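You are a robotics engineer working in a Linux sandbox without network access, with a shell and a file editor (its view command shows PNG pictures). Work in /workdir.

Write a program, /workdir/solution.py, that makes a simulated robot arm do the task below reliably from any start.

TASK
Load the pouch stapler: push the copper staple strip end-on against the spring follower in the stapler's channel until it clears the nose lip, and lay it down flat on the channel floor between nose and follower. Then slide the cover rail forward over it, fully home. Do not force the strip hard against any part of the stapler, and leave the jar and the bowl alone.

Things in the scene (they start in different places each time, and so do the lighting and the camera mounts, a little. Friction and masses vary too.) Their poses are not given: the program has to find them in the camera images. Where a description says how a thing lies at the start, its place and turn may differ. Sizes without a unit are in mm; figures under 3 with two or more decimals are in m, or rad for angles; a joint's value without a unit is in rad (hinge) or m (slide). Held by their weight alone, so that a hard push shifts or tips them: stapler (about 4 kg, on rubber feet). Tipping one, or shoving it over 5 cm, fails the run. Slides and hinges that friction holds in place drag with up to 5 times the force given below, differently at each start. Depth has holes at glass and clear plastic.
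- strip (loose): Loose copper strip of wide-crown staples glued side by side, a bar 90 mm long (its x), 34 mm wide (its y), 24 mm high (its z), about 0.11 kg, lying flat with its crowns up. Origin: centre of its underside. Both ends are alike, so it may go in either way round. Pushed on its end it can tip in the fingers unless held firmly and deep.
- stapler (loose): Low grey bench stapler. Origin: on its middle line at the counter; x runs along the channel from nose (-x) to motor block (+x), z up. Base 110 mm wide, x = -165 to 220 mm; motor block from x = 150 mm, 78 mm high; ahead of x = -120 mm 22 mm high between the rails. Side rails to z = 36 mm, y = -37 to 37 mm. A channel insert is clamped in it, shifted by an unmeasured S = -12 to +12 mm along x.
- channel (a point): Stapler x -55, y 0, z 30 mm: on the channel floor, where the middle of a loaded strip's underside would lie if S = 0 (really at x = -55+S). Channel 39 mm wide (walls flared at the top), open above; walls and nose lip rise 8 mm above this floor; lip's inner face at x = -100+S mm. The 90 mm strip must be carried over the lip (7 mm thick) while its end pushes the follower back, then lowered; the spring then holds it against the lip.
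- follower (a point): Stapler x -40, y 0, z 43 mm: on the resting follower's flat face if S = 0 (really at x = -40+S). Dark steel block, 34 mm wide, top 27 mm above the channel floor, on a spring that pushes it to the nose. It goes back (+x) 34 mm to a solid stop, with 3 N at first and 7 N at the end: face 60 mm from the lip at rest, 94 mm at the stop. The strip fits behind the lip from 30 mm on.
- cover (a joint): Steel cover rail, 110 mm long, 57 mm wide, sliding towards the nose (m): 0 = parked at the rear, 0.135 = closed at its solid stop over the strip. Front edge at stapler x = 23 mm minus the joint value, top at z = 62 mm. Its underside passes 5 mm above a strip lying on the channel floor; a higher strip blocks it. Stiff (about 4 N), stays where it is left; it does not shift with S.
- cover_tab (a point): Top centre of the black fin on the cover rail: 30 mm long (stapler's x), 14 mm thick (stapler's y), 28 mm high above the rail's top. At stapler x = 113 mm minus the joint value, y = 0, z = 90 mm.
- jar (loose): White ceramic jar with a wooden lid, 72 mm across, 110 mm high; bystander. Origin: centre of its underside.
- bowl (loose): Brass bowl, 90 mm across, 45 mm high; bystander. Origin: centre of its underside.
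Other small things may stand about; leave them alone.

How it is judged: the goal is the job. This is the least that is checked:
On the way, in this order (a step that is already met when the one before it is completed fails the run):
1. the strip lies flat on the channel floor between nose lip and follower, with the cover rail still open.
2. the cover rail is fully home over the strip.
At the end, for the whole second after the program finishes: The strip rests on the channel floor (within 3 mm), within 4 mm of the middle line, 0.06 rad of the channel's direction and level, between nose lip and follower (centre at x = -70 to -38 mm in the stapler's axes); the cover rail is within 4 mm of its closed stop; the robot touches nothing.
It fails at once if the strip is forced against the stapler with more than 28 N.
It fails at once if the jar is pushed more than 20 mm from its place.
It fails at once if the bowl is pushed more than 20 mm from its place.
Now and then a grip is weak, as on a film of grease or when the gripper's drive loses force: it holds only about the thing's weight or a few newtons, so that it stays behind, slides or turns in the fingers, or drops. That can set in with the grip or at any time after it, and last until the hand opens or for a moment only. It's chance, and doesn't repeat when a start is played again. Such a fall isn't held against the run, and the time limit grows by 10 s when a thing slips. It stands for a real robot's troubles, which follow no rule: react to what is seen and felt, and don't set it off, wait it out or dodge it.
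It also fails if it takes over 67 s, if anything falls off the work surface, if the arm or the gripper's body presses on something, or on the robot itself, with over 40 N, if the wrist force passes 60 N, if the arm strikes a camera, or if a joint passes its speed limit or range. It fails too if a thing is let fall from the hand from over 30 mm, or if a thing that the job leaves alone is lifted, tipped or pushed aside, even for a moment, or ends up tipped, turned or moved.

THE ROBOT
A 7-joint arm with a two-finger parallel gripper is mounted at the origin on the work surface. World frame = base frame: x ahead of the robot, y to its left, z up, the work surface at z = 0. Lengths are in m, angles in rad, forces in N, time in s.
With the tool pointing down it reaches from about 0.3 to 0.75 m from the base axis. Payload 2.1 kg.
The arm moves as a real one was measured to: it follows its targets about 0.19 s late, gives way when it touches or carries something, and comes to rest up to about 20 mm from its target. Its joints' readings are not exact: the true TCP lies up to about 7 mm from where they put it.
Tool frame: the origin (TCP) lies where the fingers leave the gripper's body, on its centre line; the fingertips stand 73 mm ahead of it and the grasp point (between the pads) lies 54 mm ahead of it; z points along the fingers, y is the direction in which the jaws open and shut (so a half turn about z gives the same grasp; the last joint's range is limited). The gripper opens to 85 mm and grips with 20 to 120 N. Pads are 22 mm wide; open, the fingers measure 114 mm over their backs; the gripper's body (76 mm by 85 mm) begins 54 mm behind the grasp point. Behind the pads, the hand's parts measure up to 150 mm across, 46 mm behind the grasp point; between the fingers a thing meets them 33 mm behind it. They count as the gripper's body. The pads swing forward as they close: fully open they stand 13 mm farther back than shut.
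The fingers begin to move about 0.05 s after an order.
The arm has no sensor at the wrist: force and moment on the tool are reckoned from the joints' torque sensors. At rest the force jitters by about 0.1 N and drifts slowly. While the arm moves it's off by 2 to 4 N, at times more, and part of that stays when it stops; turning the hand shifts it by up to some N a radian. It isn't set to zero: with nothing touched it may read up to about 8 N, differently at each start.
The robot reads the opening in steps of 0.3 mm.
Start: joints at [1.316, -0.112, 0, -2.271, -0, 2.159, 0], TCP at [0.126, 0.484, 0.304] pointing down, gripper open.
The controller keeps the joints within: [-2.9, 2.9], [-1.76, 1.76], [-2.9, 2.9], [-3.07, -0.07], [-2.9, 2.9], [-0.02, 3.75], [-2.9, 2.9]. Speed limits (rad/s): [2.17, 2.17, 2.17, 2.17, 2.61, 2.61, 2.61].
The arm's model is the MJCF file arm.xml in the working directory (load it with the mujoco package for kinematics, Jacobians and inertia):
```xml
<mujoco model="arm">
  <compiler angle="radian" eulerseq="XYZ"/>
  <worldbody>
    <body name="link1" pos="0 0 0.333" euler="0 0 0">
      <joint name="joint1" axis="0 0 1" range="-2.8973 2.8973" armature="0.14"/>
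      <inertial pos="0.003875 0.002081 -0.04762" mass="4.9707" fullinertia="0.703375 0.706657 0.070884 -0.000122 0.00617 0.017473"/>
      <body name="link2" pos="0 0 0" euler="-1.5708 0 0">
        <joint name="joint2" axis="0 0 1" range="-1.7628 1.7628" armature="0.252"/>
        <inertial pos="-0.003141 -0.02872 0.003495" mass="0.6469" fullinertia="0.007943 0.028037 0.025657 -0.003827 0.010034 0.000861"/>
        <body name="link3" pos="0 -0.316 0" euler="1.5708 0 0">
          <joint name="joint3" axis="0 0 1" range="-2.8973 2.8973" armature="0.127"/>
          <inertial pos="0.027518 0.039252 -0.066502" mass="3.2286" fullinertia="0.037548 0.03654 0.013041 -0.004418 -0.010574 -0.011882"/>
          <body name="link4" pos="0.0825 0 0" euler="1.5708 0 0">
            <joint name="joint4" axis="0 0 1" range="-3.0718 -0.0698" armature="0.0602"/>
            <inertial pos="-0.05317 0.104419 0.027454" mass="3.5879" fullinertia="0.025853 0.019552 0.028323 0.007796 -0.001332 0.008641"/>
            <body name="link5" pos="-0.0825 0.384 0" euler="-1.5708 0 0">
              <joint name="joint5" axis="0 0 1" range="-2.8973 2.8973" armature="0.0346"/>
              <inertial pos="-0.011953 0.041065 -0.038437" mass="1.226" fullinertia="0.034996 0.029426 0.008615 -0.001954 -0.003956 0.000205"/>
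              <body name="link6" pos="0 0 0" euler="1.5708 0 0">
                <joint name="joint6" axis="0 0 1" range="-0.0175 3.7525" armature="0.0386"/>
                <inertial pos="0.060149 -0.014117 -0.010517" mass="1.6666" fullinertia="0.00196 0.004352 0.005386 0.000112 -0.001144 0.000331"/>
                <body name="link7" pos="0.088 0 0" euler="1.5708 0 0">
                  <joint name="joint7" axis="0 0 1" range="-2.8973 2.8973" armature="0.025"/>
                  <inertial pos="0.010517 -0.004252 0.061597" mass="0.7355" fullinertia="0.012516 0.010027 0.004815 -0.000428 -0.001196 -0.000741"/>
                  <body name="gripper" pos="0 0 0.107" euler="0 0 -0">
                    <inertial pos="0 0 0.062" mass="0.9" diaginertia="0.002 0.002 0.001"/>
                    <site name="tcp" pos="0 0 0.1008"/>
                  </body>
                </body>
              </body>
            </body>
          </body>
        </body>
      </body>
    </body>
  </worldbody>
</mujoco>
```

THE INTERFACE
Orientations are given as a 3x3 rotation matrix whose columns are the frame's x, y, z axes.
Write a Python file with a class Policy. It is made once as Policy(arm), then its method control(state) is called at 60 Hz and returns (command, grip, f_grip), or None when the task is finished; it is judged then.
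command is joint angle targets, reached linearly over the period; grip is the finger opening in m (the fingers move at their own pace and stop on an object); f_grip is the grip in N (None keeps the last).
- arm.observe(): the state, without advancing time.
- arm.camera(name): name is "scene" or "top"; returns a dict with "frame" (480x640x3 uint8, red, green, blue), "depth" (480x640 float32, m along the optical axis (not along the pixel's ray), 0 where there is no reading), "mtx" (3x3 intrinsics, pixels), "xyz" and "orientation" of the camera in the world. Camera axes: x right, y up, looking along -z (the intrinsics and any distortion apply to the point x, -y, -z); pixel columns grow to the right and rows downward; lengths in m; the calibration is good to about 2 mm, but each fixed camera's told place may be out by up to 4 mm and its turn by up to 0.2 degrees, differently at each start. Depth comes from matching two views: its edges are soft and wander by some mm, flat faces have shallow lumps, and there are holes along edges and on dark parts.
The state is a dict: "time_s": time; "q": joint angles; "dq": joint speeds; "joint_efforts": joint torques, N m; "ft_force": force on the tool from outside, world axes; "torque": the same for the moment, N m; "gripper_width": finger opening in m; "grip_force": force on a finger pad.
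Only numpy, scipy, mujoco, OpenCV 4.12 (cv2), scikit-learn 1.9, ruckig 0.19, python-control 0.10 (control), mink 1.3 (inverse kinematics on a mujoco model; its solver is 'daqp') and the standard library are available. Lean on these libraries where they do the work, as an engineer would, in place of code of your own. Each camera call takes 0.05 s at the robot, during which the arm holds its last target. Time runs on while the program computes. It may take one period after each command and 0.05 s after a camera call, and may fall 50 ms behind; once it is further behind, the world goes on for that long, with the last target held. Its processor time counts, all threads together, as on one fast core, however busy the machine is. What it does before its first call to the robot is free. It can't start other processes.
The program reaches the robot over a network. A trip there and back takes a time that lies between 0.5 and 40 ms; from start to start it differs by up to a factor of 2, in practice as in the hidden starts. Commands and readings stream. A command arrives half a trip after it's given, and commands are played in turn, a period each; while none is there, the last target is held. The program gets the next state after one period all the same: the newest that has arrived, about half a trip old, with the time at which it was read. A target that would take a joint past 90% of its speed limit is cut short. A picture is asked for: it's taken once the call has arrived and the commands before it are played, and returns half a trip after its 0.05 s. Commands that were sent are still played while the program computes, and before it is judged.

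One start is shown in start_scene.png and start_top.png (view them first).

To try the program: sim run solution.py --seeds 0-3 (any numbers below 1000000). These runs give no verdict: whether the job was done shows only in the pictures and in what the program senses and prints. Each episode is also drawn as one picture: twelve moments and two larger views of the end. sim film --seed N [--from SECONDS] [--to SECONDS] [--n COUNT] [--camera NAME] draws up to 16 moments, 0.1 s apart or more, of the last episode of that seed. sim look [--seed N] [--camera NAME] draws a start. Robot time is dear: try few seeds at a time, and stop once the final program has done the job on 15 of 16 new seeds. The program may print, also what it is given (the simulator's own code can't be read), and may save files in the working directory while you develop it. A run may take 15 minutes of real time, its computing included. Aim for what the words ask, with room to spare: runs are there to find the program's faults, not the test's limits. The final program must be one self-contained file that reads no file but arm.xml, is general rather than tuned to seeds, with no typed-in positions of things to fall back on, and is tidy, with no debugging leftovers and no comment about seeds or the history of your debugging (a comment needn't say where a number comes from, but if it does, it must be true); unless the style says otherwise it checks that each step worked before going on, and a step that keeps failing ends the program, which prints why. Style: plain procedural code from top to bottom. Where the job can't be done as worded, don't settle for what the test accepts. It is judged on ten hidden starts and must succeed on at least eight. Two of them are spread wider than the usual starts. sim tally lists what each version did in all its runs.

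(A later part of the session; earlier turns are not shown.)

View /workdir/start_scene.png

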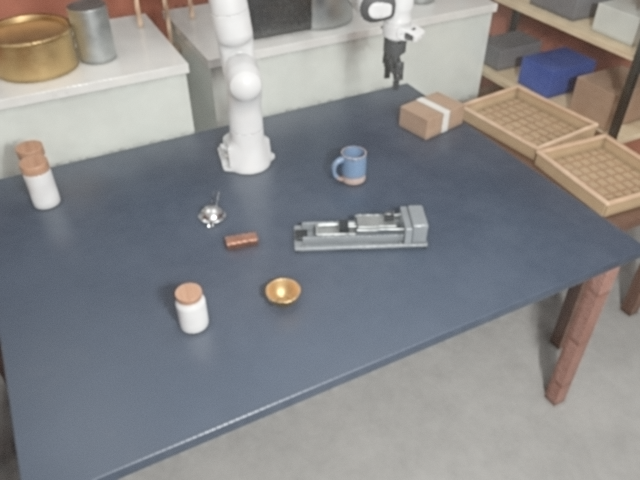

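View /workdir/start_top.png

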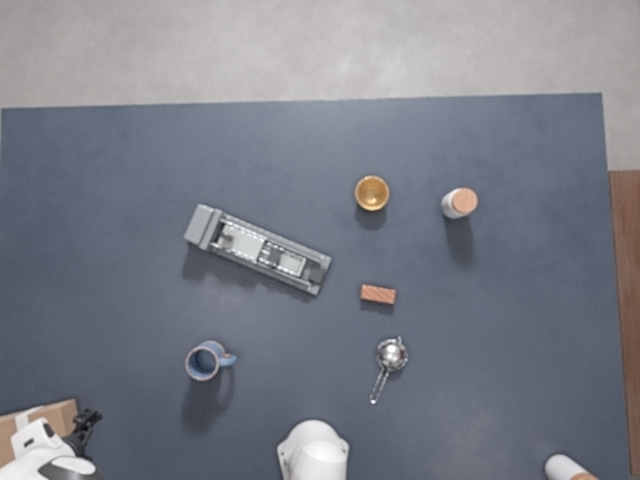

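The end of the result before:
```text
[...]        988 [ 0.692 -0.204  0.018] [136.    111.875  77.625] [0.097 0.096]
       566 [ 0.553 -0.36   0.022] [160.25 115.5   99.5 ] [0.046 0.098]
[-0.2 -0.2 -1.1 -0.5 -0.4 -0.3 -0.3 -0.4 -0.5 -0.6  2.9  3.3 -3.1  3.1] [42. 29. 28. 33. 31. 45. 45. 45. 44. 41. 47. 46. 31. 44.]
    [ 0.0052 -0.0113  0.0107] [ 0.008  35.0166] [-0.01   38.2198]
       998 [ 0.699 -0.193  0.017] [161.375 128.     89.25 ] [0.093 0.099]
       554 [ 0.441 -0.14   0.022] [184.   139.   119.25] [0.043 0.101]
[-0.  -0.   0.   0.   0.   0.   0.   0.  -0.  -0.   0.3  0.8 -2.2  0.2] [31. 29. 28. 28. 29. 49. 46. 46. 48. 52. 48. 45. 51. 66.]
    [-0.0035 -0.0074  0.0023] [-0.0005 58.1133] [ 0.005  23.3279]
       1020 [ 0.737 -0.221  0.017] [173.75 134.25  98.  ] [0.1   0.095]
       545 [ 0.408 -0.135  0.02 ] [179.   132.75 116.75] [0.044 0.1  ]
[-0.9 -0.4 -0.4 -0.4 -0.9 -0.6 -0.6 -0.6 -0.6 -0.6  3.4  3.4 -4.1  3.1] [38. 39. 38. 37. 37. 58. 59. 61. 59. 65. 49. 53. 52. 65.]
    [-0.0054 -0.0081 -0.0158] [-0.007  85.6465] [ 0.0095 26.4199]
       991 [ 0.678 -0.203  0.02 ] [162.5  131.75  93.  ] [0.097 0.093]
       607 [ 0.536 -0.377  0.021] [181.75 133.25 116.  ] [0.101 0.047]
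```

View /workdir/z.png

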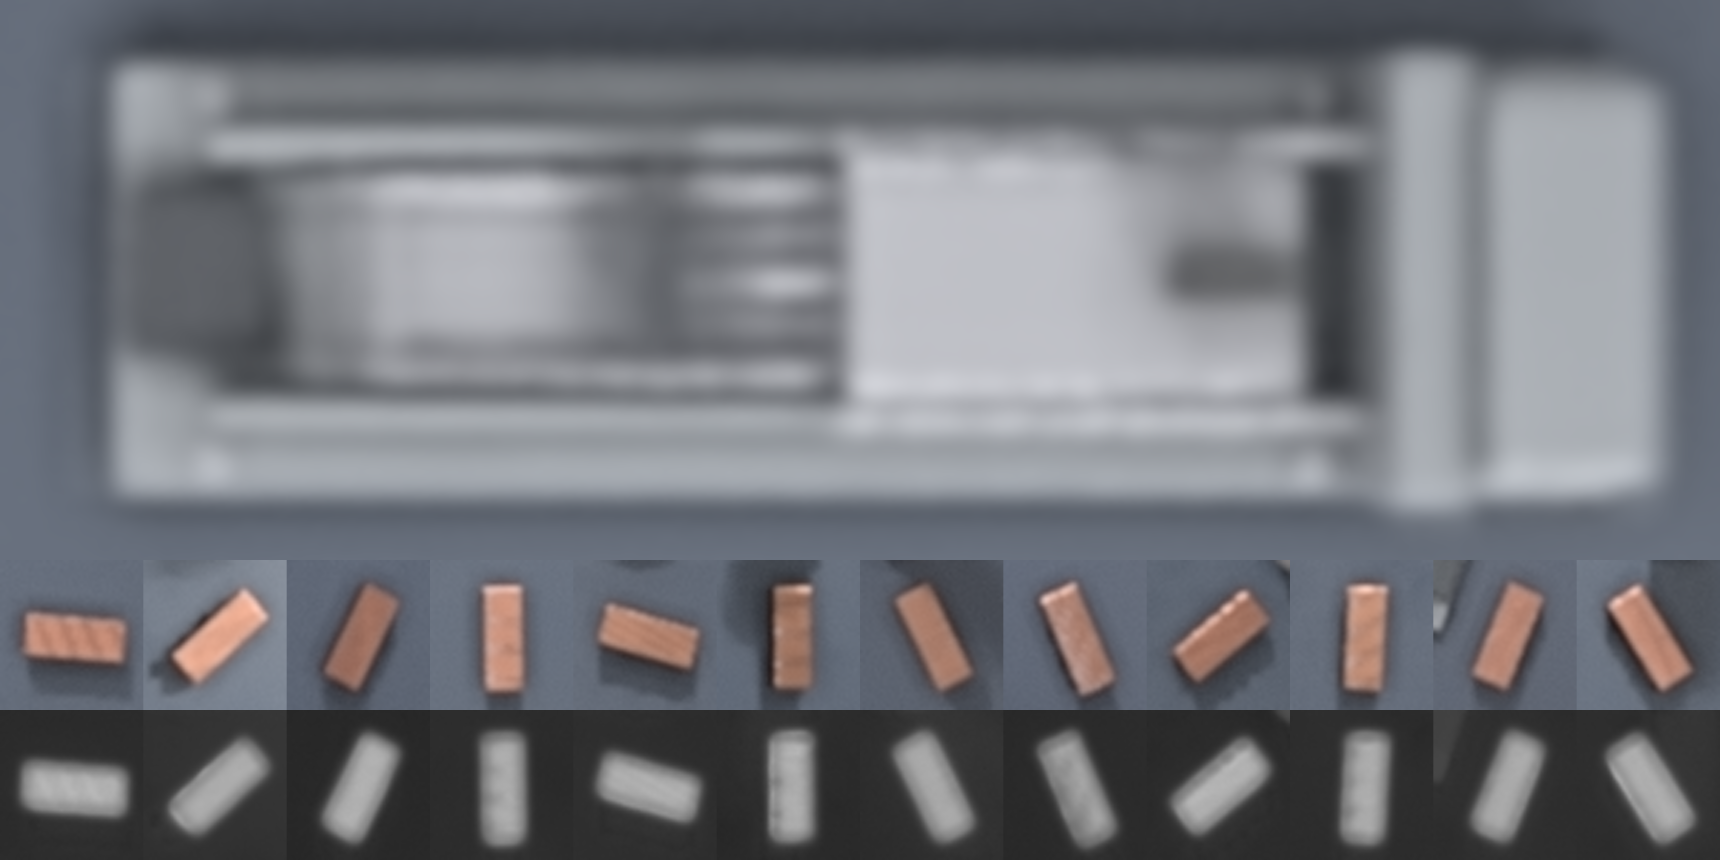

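```bash
cd /workdir; cat > kin.py <<'E'
import numpy as np, mujoco
M=mujoco.MjModel.from_xml_path('/workdir/arm.xml');Dt=mujoco.MjData(M)
def fk(q):
    Dt.qpos[:]=q;mujoco.mj_kinematics(M,Dt);mujoco.mj_comPos(M,Dt)
    return Dt.site_xpos[0].copy(),Dt.site_xmat[0].reshape(3,3).copy()
def jac(q):
    fk(q);J=np.zeros((6,7));mujoco.mj_jacSite(M,Dt,J[:3],J[3:],0);return J
E
cat > exp1.py <<'E'
import numpy as np, mujoco, pickle
from scipy.spatial.transform import Rotation as Ro
exec(open('/workdir/kin.py').read())
def Rd(a):
    c,s=np.cos(a),np.sin(a);return np.array([[c,s,0],[s,-c,0],[0,0,-1.]])
def ik(q,p,R):
    q=q.copy()
    for i in range(3):
        p0,R0=fk(q);J=jac(q);e=np.r_[p-p0,Ro.from_matrix(R@R0.T).as_rotvec()]
        J[:,2]=0;q+=np.linalg.pinv(J)@e
    return q
class Policy:
    def __init__(s,arm):
        s.arm=arm;s.g=s.run();s.log=[];s.w=.085
    def control(s,st):
        s.st=st
        try:r=next(s.g)
        except StopIteration:
            pickle.dump(s.log,open('/workdir/e1.pkl','wb'));return None
        s.log.append((st,r.copy(),s.tag));return r,s.w,40
    def mv(s,p,a,T,tag,guard=None,lin=False):
        s.tag=tag;p0,a0=s.p.copy(),s.a;n=int(T*60);f0=s.st['ft_force'].copy()
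        for i in range(1,n+1):
            u=i/n
            if not lin:u=u**3*(10-15*u+6*u*u)
            s.p=p0+(np.array(p)-p0)*u;s.a=a0+(a-a0)*u;s.q=ik(s.q,s.p,Rd(s.a));yield s.q
            if guard and s.st['ft_force'][2]-f0[2]>guard:return
    def wait(s,T):
        yield from s.mv(s.p,s.a,T,'wait')
    def run(s):
        s.q=np.array([1.316,-.112,0,-2.271,0,2.159,0]);s.p,R=fk(s.q);s.a=np.arctan2(R[1,0],R[0,0]);print(R,s.a)
        yield from s.wait(.3)
        yield from s.mv([.45,.05,.22],1.3,2,'big');yield from s.wait(1.5)
        yield from s.mv([.45,-.1,.13],1.3,1.2,'big');yield from s.wait(1.)
        for d in ([.02,0,0],[-.02,0,0],[0,.02,0],[0,-.02,0],[0,0,.02],[0,0,-.02]):
            yield from s.mv(s.p+d,s.a,1.,'slow',lin=True);yield from s.wait(.6)
        for d in ([.002,0,0],[.002,0,0],[-.002,0,0],[-.002,0,0]):
            yield from s.mv(s.p+d,s.a,.1,'step',lin=True);yield from s.wait(.5)
        yield from s.mv(s.p-[0,0,.1],s.a,4,'touch',guard=14,lin=True);yield from s.wait(1)
        yield from s.mv(s.p+[0,0,.04],s.a,1.5,'up',lin=True);yield from s.wait(.6)
E
sim run exp1.py --seeds 0; cat > p1.py <<'E'
import pickle,numpy as np
from kin import *
import matplotlib; matplotlib.use('Agg'); import matplotlib.pyplot as plt
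L=pickle.load(open('e1.pkl','rb'))
t=np.array([l[0]['time_s'] for l in L]);q=np.array([l[0]['q'] for l in L]);c=np.array([l[1] for l in L]);F=np.array([l[0]['ft_force'] for l in L])
p=np.array([fk(x)[0] for x in q]);pc=np.array([fk(x)[0] for x in c])
f,a=plt.subplots(6,1,figsize=(18,16))
for i in range(3):
    k=t>5;a[i].plot(t[k],p[k,i]*1e3,t[k],pc[k,i]*1e3)
a[3].plot(t[11:],(p[11:]-pc[:-11])*1e3);a[4].plot(t,F);a[5].plot(t[11:],q[11:]-c[:-11]);a[5].legend(list('1234567'))
for x in a:x.grid()
plt.tight_layout();plt.savefig('z.png')
E
python p1.py
```

```text
seed 0: ran (25.26 s)
  peaks (forces smoothed over 0.04 s; joint_speed as a share of its limit): {'wrist_N': 12.14, 'joint_speed': 0.6}
  printed:
    [[ 2.52047522e-01  9.67714858e-01 -7.06468781e-06]
     [ 9.67714858e-01 -2.52047522e-01  1.84004309e-06]
     [-1.89183839e-14 -7.30038167e-06 -1.00000000e+00]] 1.3160008210788257
seed 0 drawn, picture: /workdir/pics/film_14_0.png
1 run
```

View /workdir/z.png

View /workdir/pics/film_14_0.png

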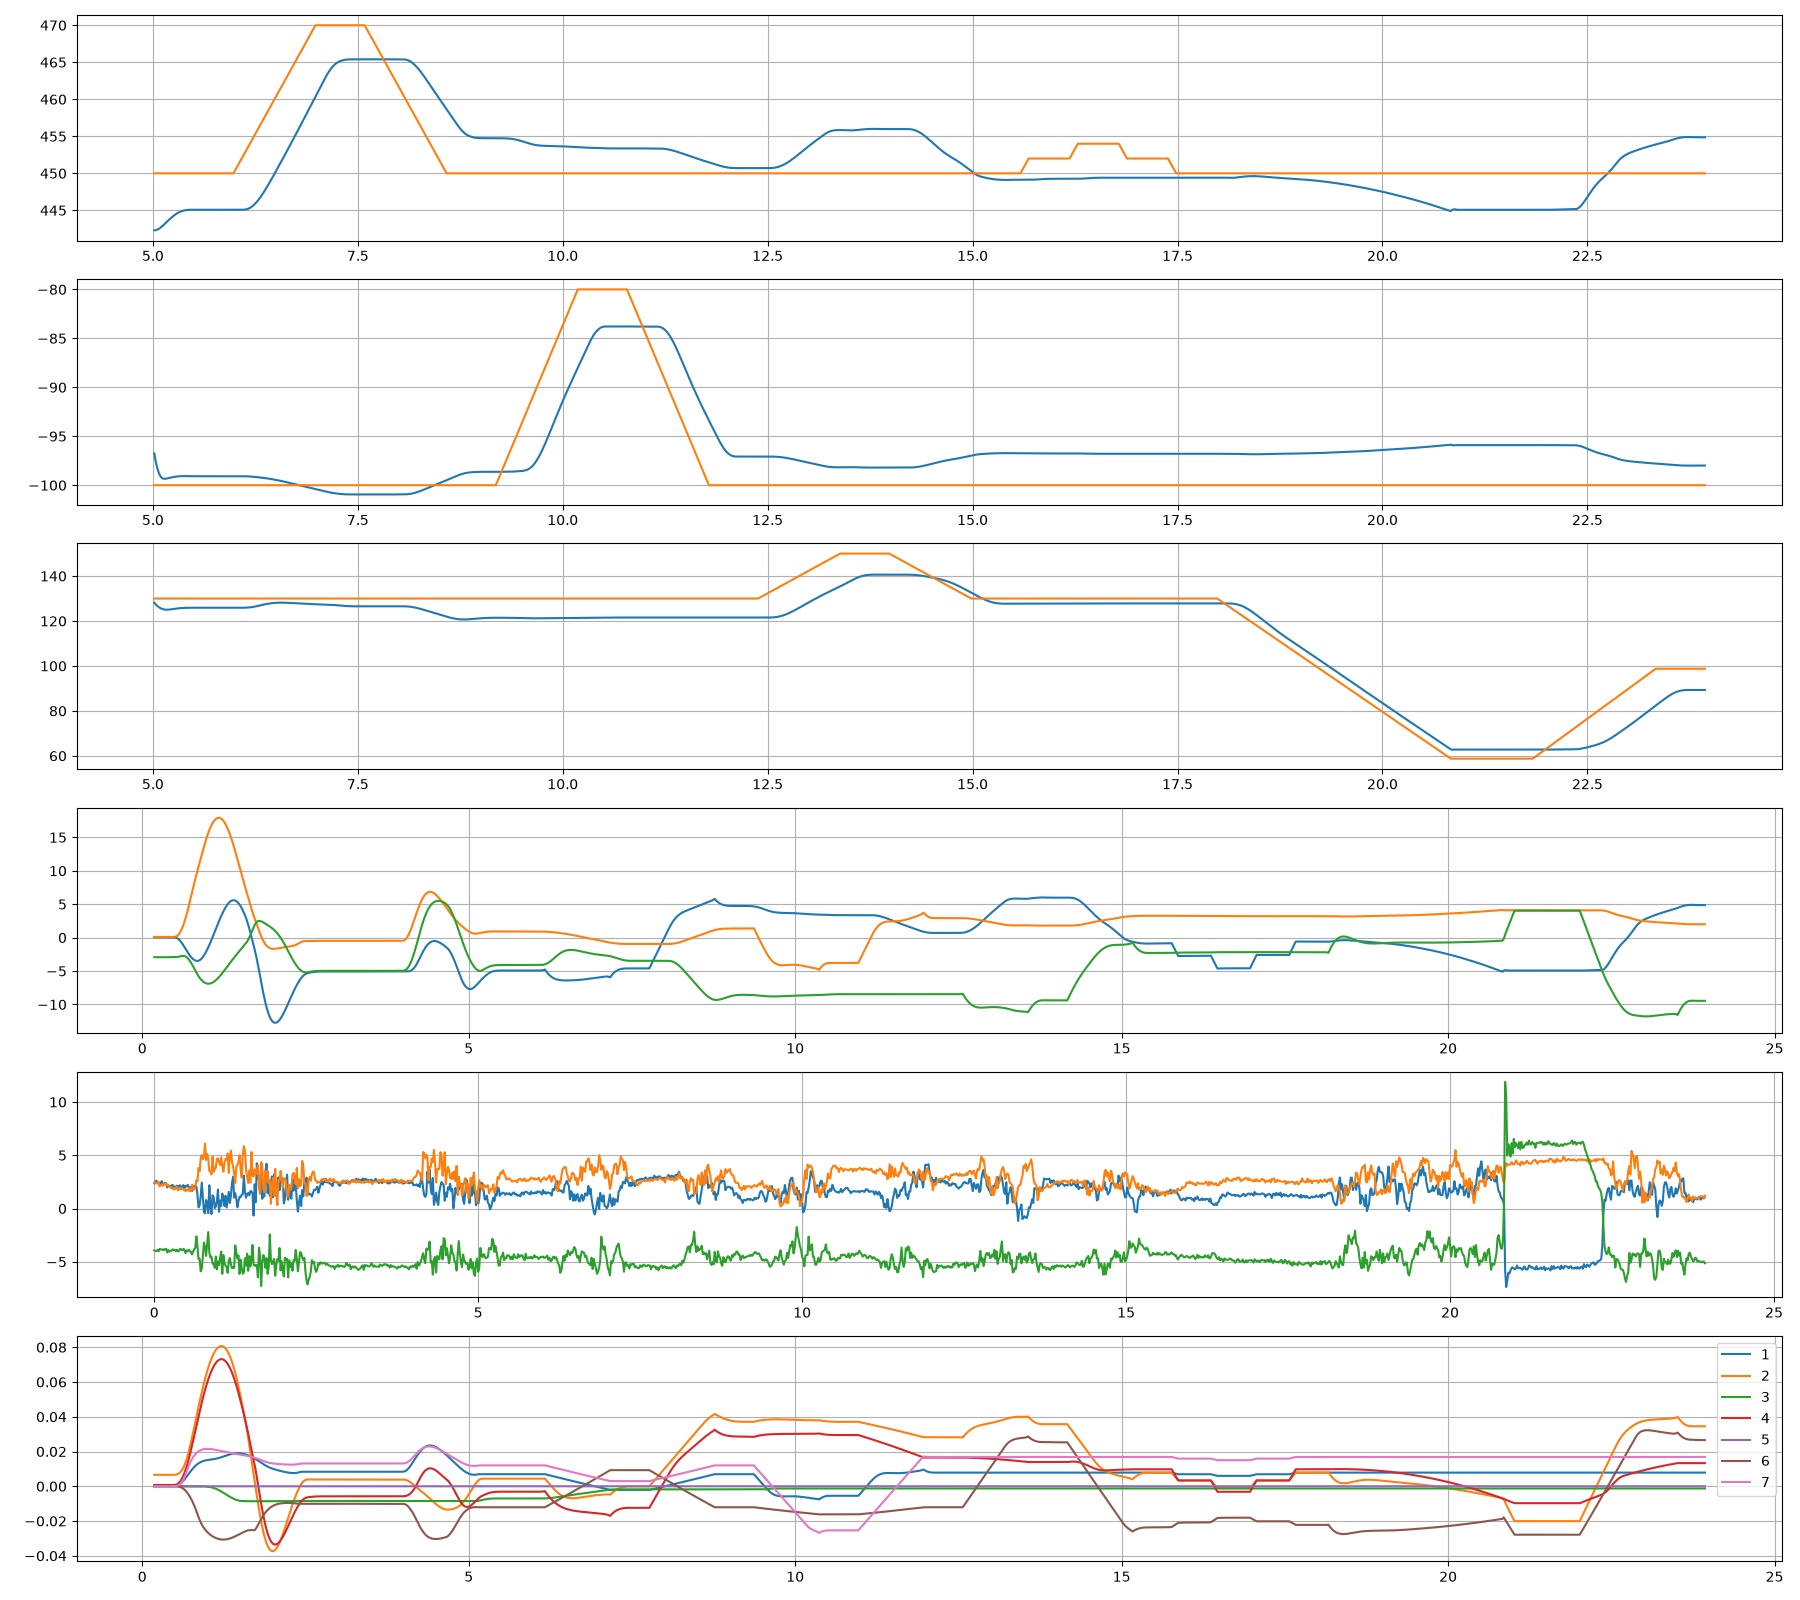

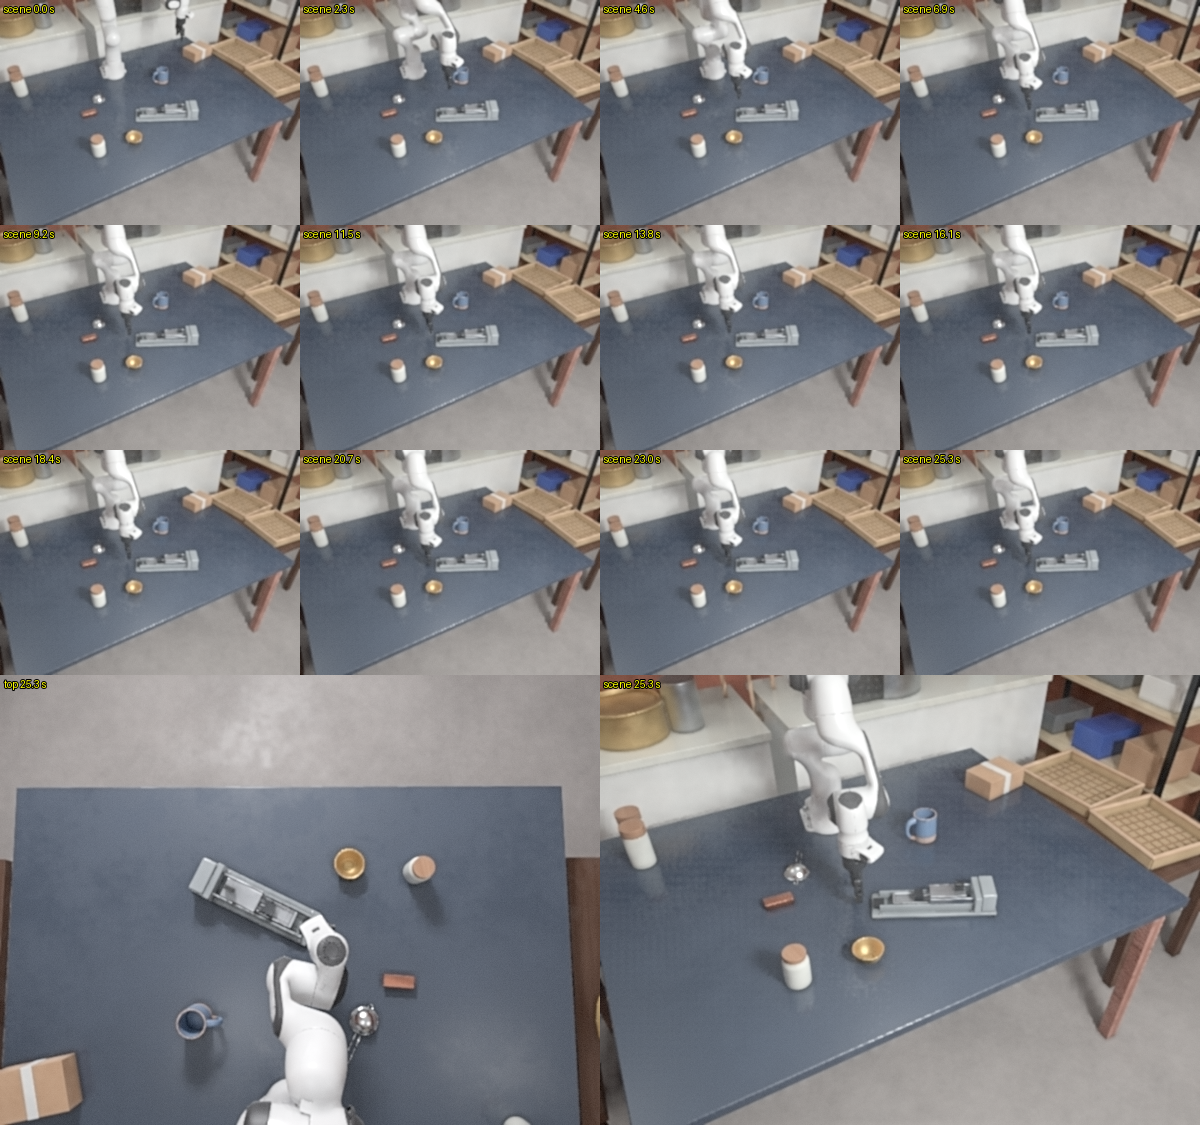

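```bash
cd /workdir; cat > exp2.py <<'E'
import numpy as np, pickle
exec(open('/workdir/exp1.py').read().replace('class Policy','class P0').replace('e1.pkl','e2.pkl'))
class Policy(P0):
    def run(s):
        s.q=np.array([1.316,-.112,0,-2.271,0,2.159,0]);s.p,R=fk(s.q);s.a=np.arctan2(R[1,0],R[0,0])
        yield from s.mv([.52,.05,.27],1.3,1.8,'big');yield from s.wait(.6)
        rng=np.random.default_rng(0);q0=s.q.copy()
        for i in range(5):
            d=rng.choice([-1,1],7)*np.array([.035,.03,.035,.04,.08,.08,.08])
            for k in range(36): yield q0+d*min(1,(k+1)/3)
        f=rng.uniform(.2,.5,7);f2=rng.uniform(.9,1.8,7);A=np.array([.08,.06,.08,.08,.2,.2,.2])
        for k in range(420):
            t=k/60;yield q0+d*max(0,1-t*3)+A*(np.sin(6.28*f*t)+.2*np.sin(6.28*f2*t))
E
sim run exp2.py --seeds 0; cat > id.py <<'E'
import pickle,numpy as np,mujoco
from kin import *
from scipy.signal import savgol_filter
import matplotlib; matplotlib.use('Agg'); import matplotlib.pyplot as plt
np.set_printoptions(linewidth=200,suppress=True,precision=3)
L=pickle.load(open('e2.pkl','rb'))
t=np.array([l[0]['time_s'] for l in L]);q=np.array([l[0]['q'] for l in L]);c=np.array([l[1] for l in L]);dq=np.array([l[0]['dq'] for l in L])
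print(np.unique(np.diff(t).round(4),return_counts=True),t[:5])
f,a=plt.subplots(7,1,figsize=(18,14))
for i in range(7):a[i].plot(t[130:450],q[130:450,i],'.-',t[130:450],c[130:450,i]);a[i].grid()
plt.tight_layout();plt.savefig('z.png')
ddq=savgol_filter(dq,5,2,deriv=1,delta=1/60,axis=0)
M.opt.gravity[:]=0
tau=[];Js=[]
for i in range(len(t)):
    Dt.qpos[:]=q[i];Dt.qvel[:]=dq[i];Dt.qacc[:]=ddq[i];mujoco.mj_inverse(M,Dt);tau.append(Dt.qfrc_inverse.copy());Js.append(jac(q[i]))
tau=np.array(tau);Js=np.array(Js)
for d in range(0,10):
  for off in (0,.1008):
    A=[];b=[]
    for i in range(12,len(t)-3):
        J=Js[i].copy();R=fk(q[i])[1];J[:3]-=np.cross(J[3:].T,R[:,2]*off).T
        e=c[i-d]-q[i]
        X=np.c_[np.diag(e),J[:3].T@J[:3]@e,J[3:].T@J[3:]@e,-np.diag(dq[i]),-J[:3].T@J[:3]@dq[i],-J[3:].T@J[3:]@dq[i],-np.diag(np.sign(dq[i])),J[2]]
        k=np.abs(dq[i])>.03
        A.append(X[k]);b.append(tau[i][k])
    A=np.vstack(A);b=np.concatenate(b);x=np.linalg.lstsq(A,b,rcond=None)[0]
    print(d,off,np.std(A@x-b).round(3),np.std(b).round(2),x.round(1))
E
python id.py
```

View /workdir/z.png

```text
seed 0: ran (13.71 s)
  peaks (forces smoothed over 0.04 s; joint_speed as a share of its limit): {'wrist_N': 7.86, 'joint_speed': 0.67}
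seed 0 drawn, picture: /workdir/pics/film_15_0.png
1 run
(array([0.017, 0.017]), array([248, 495])) [0.    0.017 0.033 0.05  0.067]
0 0 0.764 1.58 [ 19.5  30.6  35.9  -1.8  10.1   2.3   2.6 179.2  -3.2   5.4   5.7   1.4   0.5   1.9   1.1   0.5  23.4  -1.1   0.2   0.7   0.4   0.4   0.3   0.2   0.2  -1.3]
0 0.1008 0.699 1.58 [  3.1  20.8  24.4  -0.6  12.1   7.7   3.7 233.3  -4.6   2.9   4.   -0.2   0.7   2.2   1.6   0.6  30.8  -1.3   0.1   0.7   0.3   0.5   0.2   0.2   0.2  -1.4]
1 0 0.686 1.58 [ 22.9  32.1  37.2  -2.2  12.1   3.4   2.7 202.6  -3.4   5.4   5.9   1.5   0.4   2.1   1.2   0.5  26.   -1.1   0.2   0.7   0.4   0.5   0.4   0.2   0.2  -1.4]
1 0.1008 0.617 1.58 [  5.6  21.5  25.5  -0.4  13.5   8.8   3.6 258.5  -4.6   3.    4.1   0.    0.6   2.3   1.7   0.6  33.1  -1.2   0.1   0.8   0.4   0.6   0.3   0.2   0.2  -1.6]
2 0 0.604 1.58 [ 27.   33.3  38.6  -2.5  14.8   5.1   2.8 229.8  -3.5   5.4   6.    1.6   0.2   2.3   1.4   0.4  28.7  -1.    0.3   0.8   0.5   0.6   0.4   0.2   0.2  -1.7]
2 0.1008 0.531 1.58 [  8.9  22.   26.6   0.1  15.2  10.1   3.5 286.9  -4.2   3.    4.2   0.3   0.6   2.3   1.8   0.5  35.4  -1.    0.2   0.8   0.4   0.7   0.3   0.2   0.1  -1.8]
3 0 0.522 1.58 [ 31.8  34.2  39.8  -2.5  18.8   7.6   2.8 261.   -3.5   5.2   6.    1.9   0.1   2.5   1.6   0.4  31.5  -0.9   0.4   0.8   0.5   0.7   0.5   0.3   0.2  -1.9]
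3 0.1008 0.447 1.58 [ 13.   22.   27.8   0.9  17.4  11.9   3.4 318.6  -3.7   2.9   4.2   0.7   0.6   2.4   1.8   0.5  37.7  -0.8   0.3   0.8   0.5   0.8   0.3   0.3   0.1  -2. ]
4 0 0.46 1.58 [ 37.6  34.8  41.3  -2.3  24.6  11.1   3.  294.8  -3.9   4.9   6.    2.3   0.    2.9   1.8   0.4  34.   -0.9   0.5   0.8   0.6   0.8   0.6   0.3   0.1  -2.2]
4 0.1008 0.386 1.58 [ 18.1  21.7  28.9   1.8  20.6  14.3   3.4 353.1  -3.5   2.7   4.2   1.2   0.7   2.5   1.9   0.4  39.8  -0.7   0.4   0.8   0.5   0.9   0.4   0.3   0.1  -2.3]
5 0 0.421 1.58 [ 45.   33.9  43.   -0.8  32.   16.4   2.5 333.   -3.5   4.5   5.7   3.    0.3   3.3   2.1   0.3  36.2  -0.8   0.7   0.8   0.6   0.9   0.6   0.4   0.1  -2.4]
5 0.1008 0.355 1.58 [ 25.   19.8  30.8   4.1  24.   17.5   3.1 391.3  -2.5   2.5   3.9   2.1   1.    2.5   2.    0.3  41.5  -0.5   0.6   0.9   0.5   1.    0.4   0.4   0.1  -2.5]
6 0 0.435 1.58 [ 52.8  30.7  44.8   3.7  39.   22.    1.4 378.6  -1.9   3.8   5.    4.    1.2   3.4   2.1   0.1  38.4  -0.4   0.9   0.8   0.5   0.9   0.7   0.5   0.1  -2.7]
6 0.1008 0.388 1.58 [ 32.8  15.6  34.6   9.4  25.4  20.    2.4 436.4  -0.4   1.9   3.3   3.5   2.    2.2   1.8   0.2  43.2  -0.1   0.8   0.9   0.5   1.    0.4   0.4   0.1  -2.8]
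7 0 0.635 1.58 [ 59.7  26.1  44.9   9.5  25.9  14.8  -0.8 438.3  -5.7   2.4   4.3   5.5   3.    1.8   1.4  -0.   41.9  -0.8   1.    0.8   0.2   0.8   0.5   0.2  -0.   -2.9]
7 0.1008 0.6 1.58 [ 38.8   8.7  35.2  14.1  12.6  12.1  -0.  503.9  -4.3   0.6   2.4   5.2   3.4   1.    1.2   0.   47.8  -0.6   0.9   0.8   0.1   0.8   0.2   0.1  -0.   -2.9]
8 0 0.931 1.58 [ 78.5  29.6  40.3   9.6  18.7  -1.    6.6 448.2 -21.4   1.9   5.    5.7   3.9   1.5   0.8   0.5  39.3  -2.3   1.3   0.7   0.    0.5   0.3  -0.4   0.   -2.7]
8 0.1008 0.895 1.58 [ 52.1   9.1  24.7   9.9  16.8   0.7   7.  538.9 -21.7  -0.5   2.8   5.    3.4   1.7   1.1   0.5  48.6  -2.3   1.1   0.7  -0.2   0.6   0.1  -0.4   0.   -2.8]
9 0 1.179 1.58 [120.2  39.1  35.2   4.5  37.7  -3.3  25.5 324.5 -34.6   3.    6.    4.5   3.1   2.8   1.2   1.2  23.4  -3.1   1.8   0.6   0.    0.3   0.2  -0.6   0.3  -1.9]
9 0.1008 1.146 1.58 [ 89.5  19.3  12.   -0.7  40.3   1.   26.9 440.9 -36.3   0.3   4.    3.2   2.    3.2   1.6   1.3  34.9  -3.2   1.6   0.6  -0.2   0.4   0.1  -0.6   0.3  -2.1]
```

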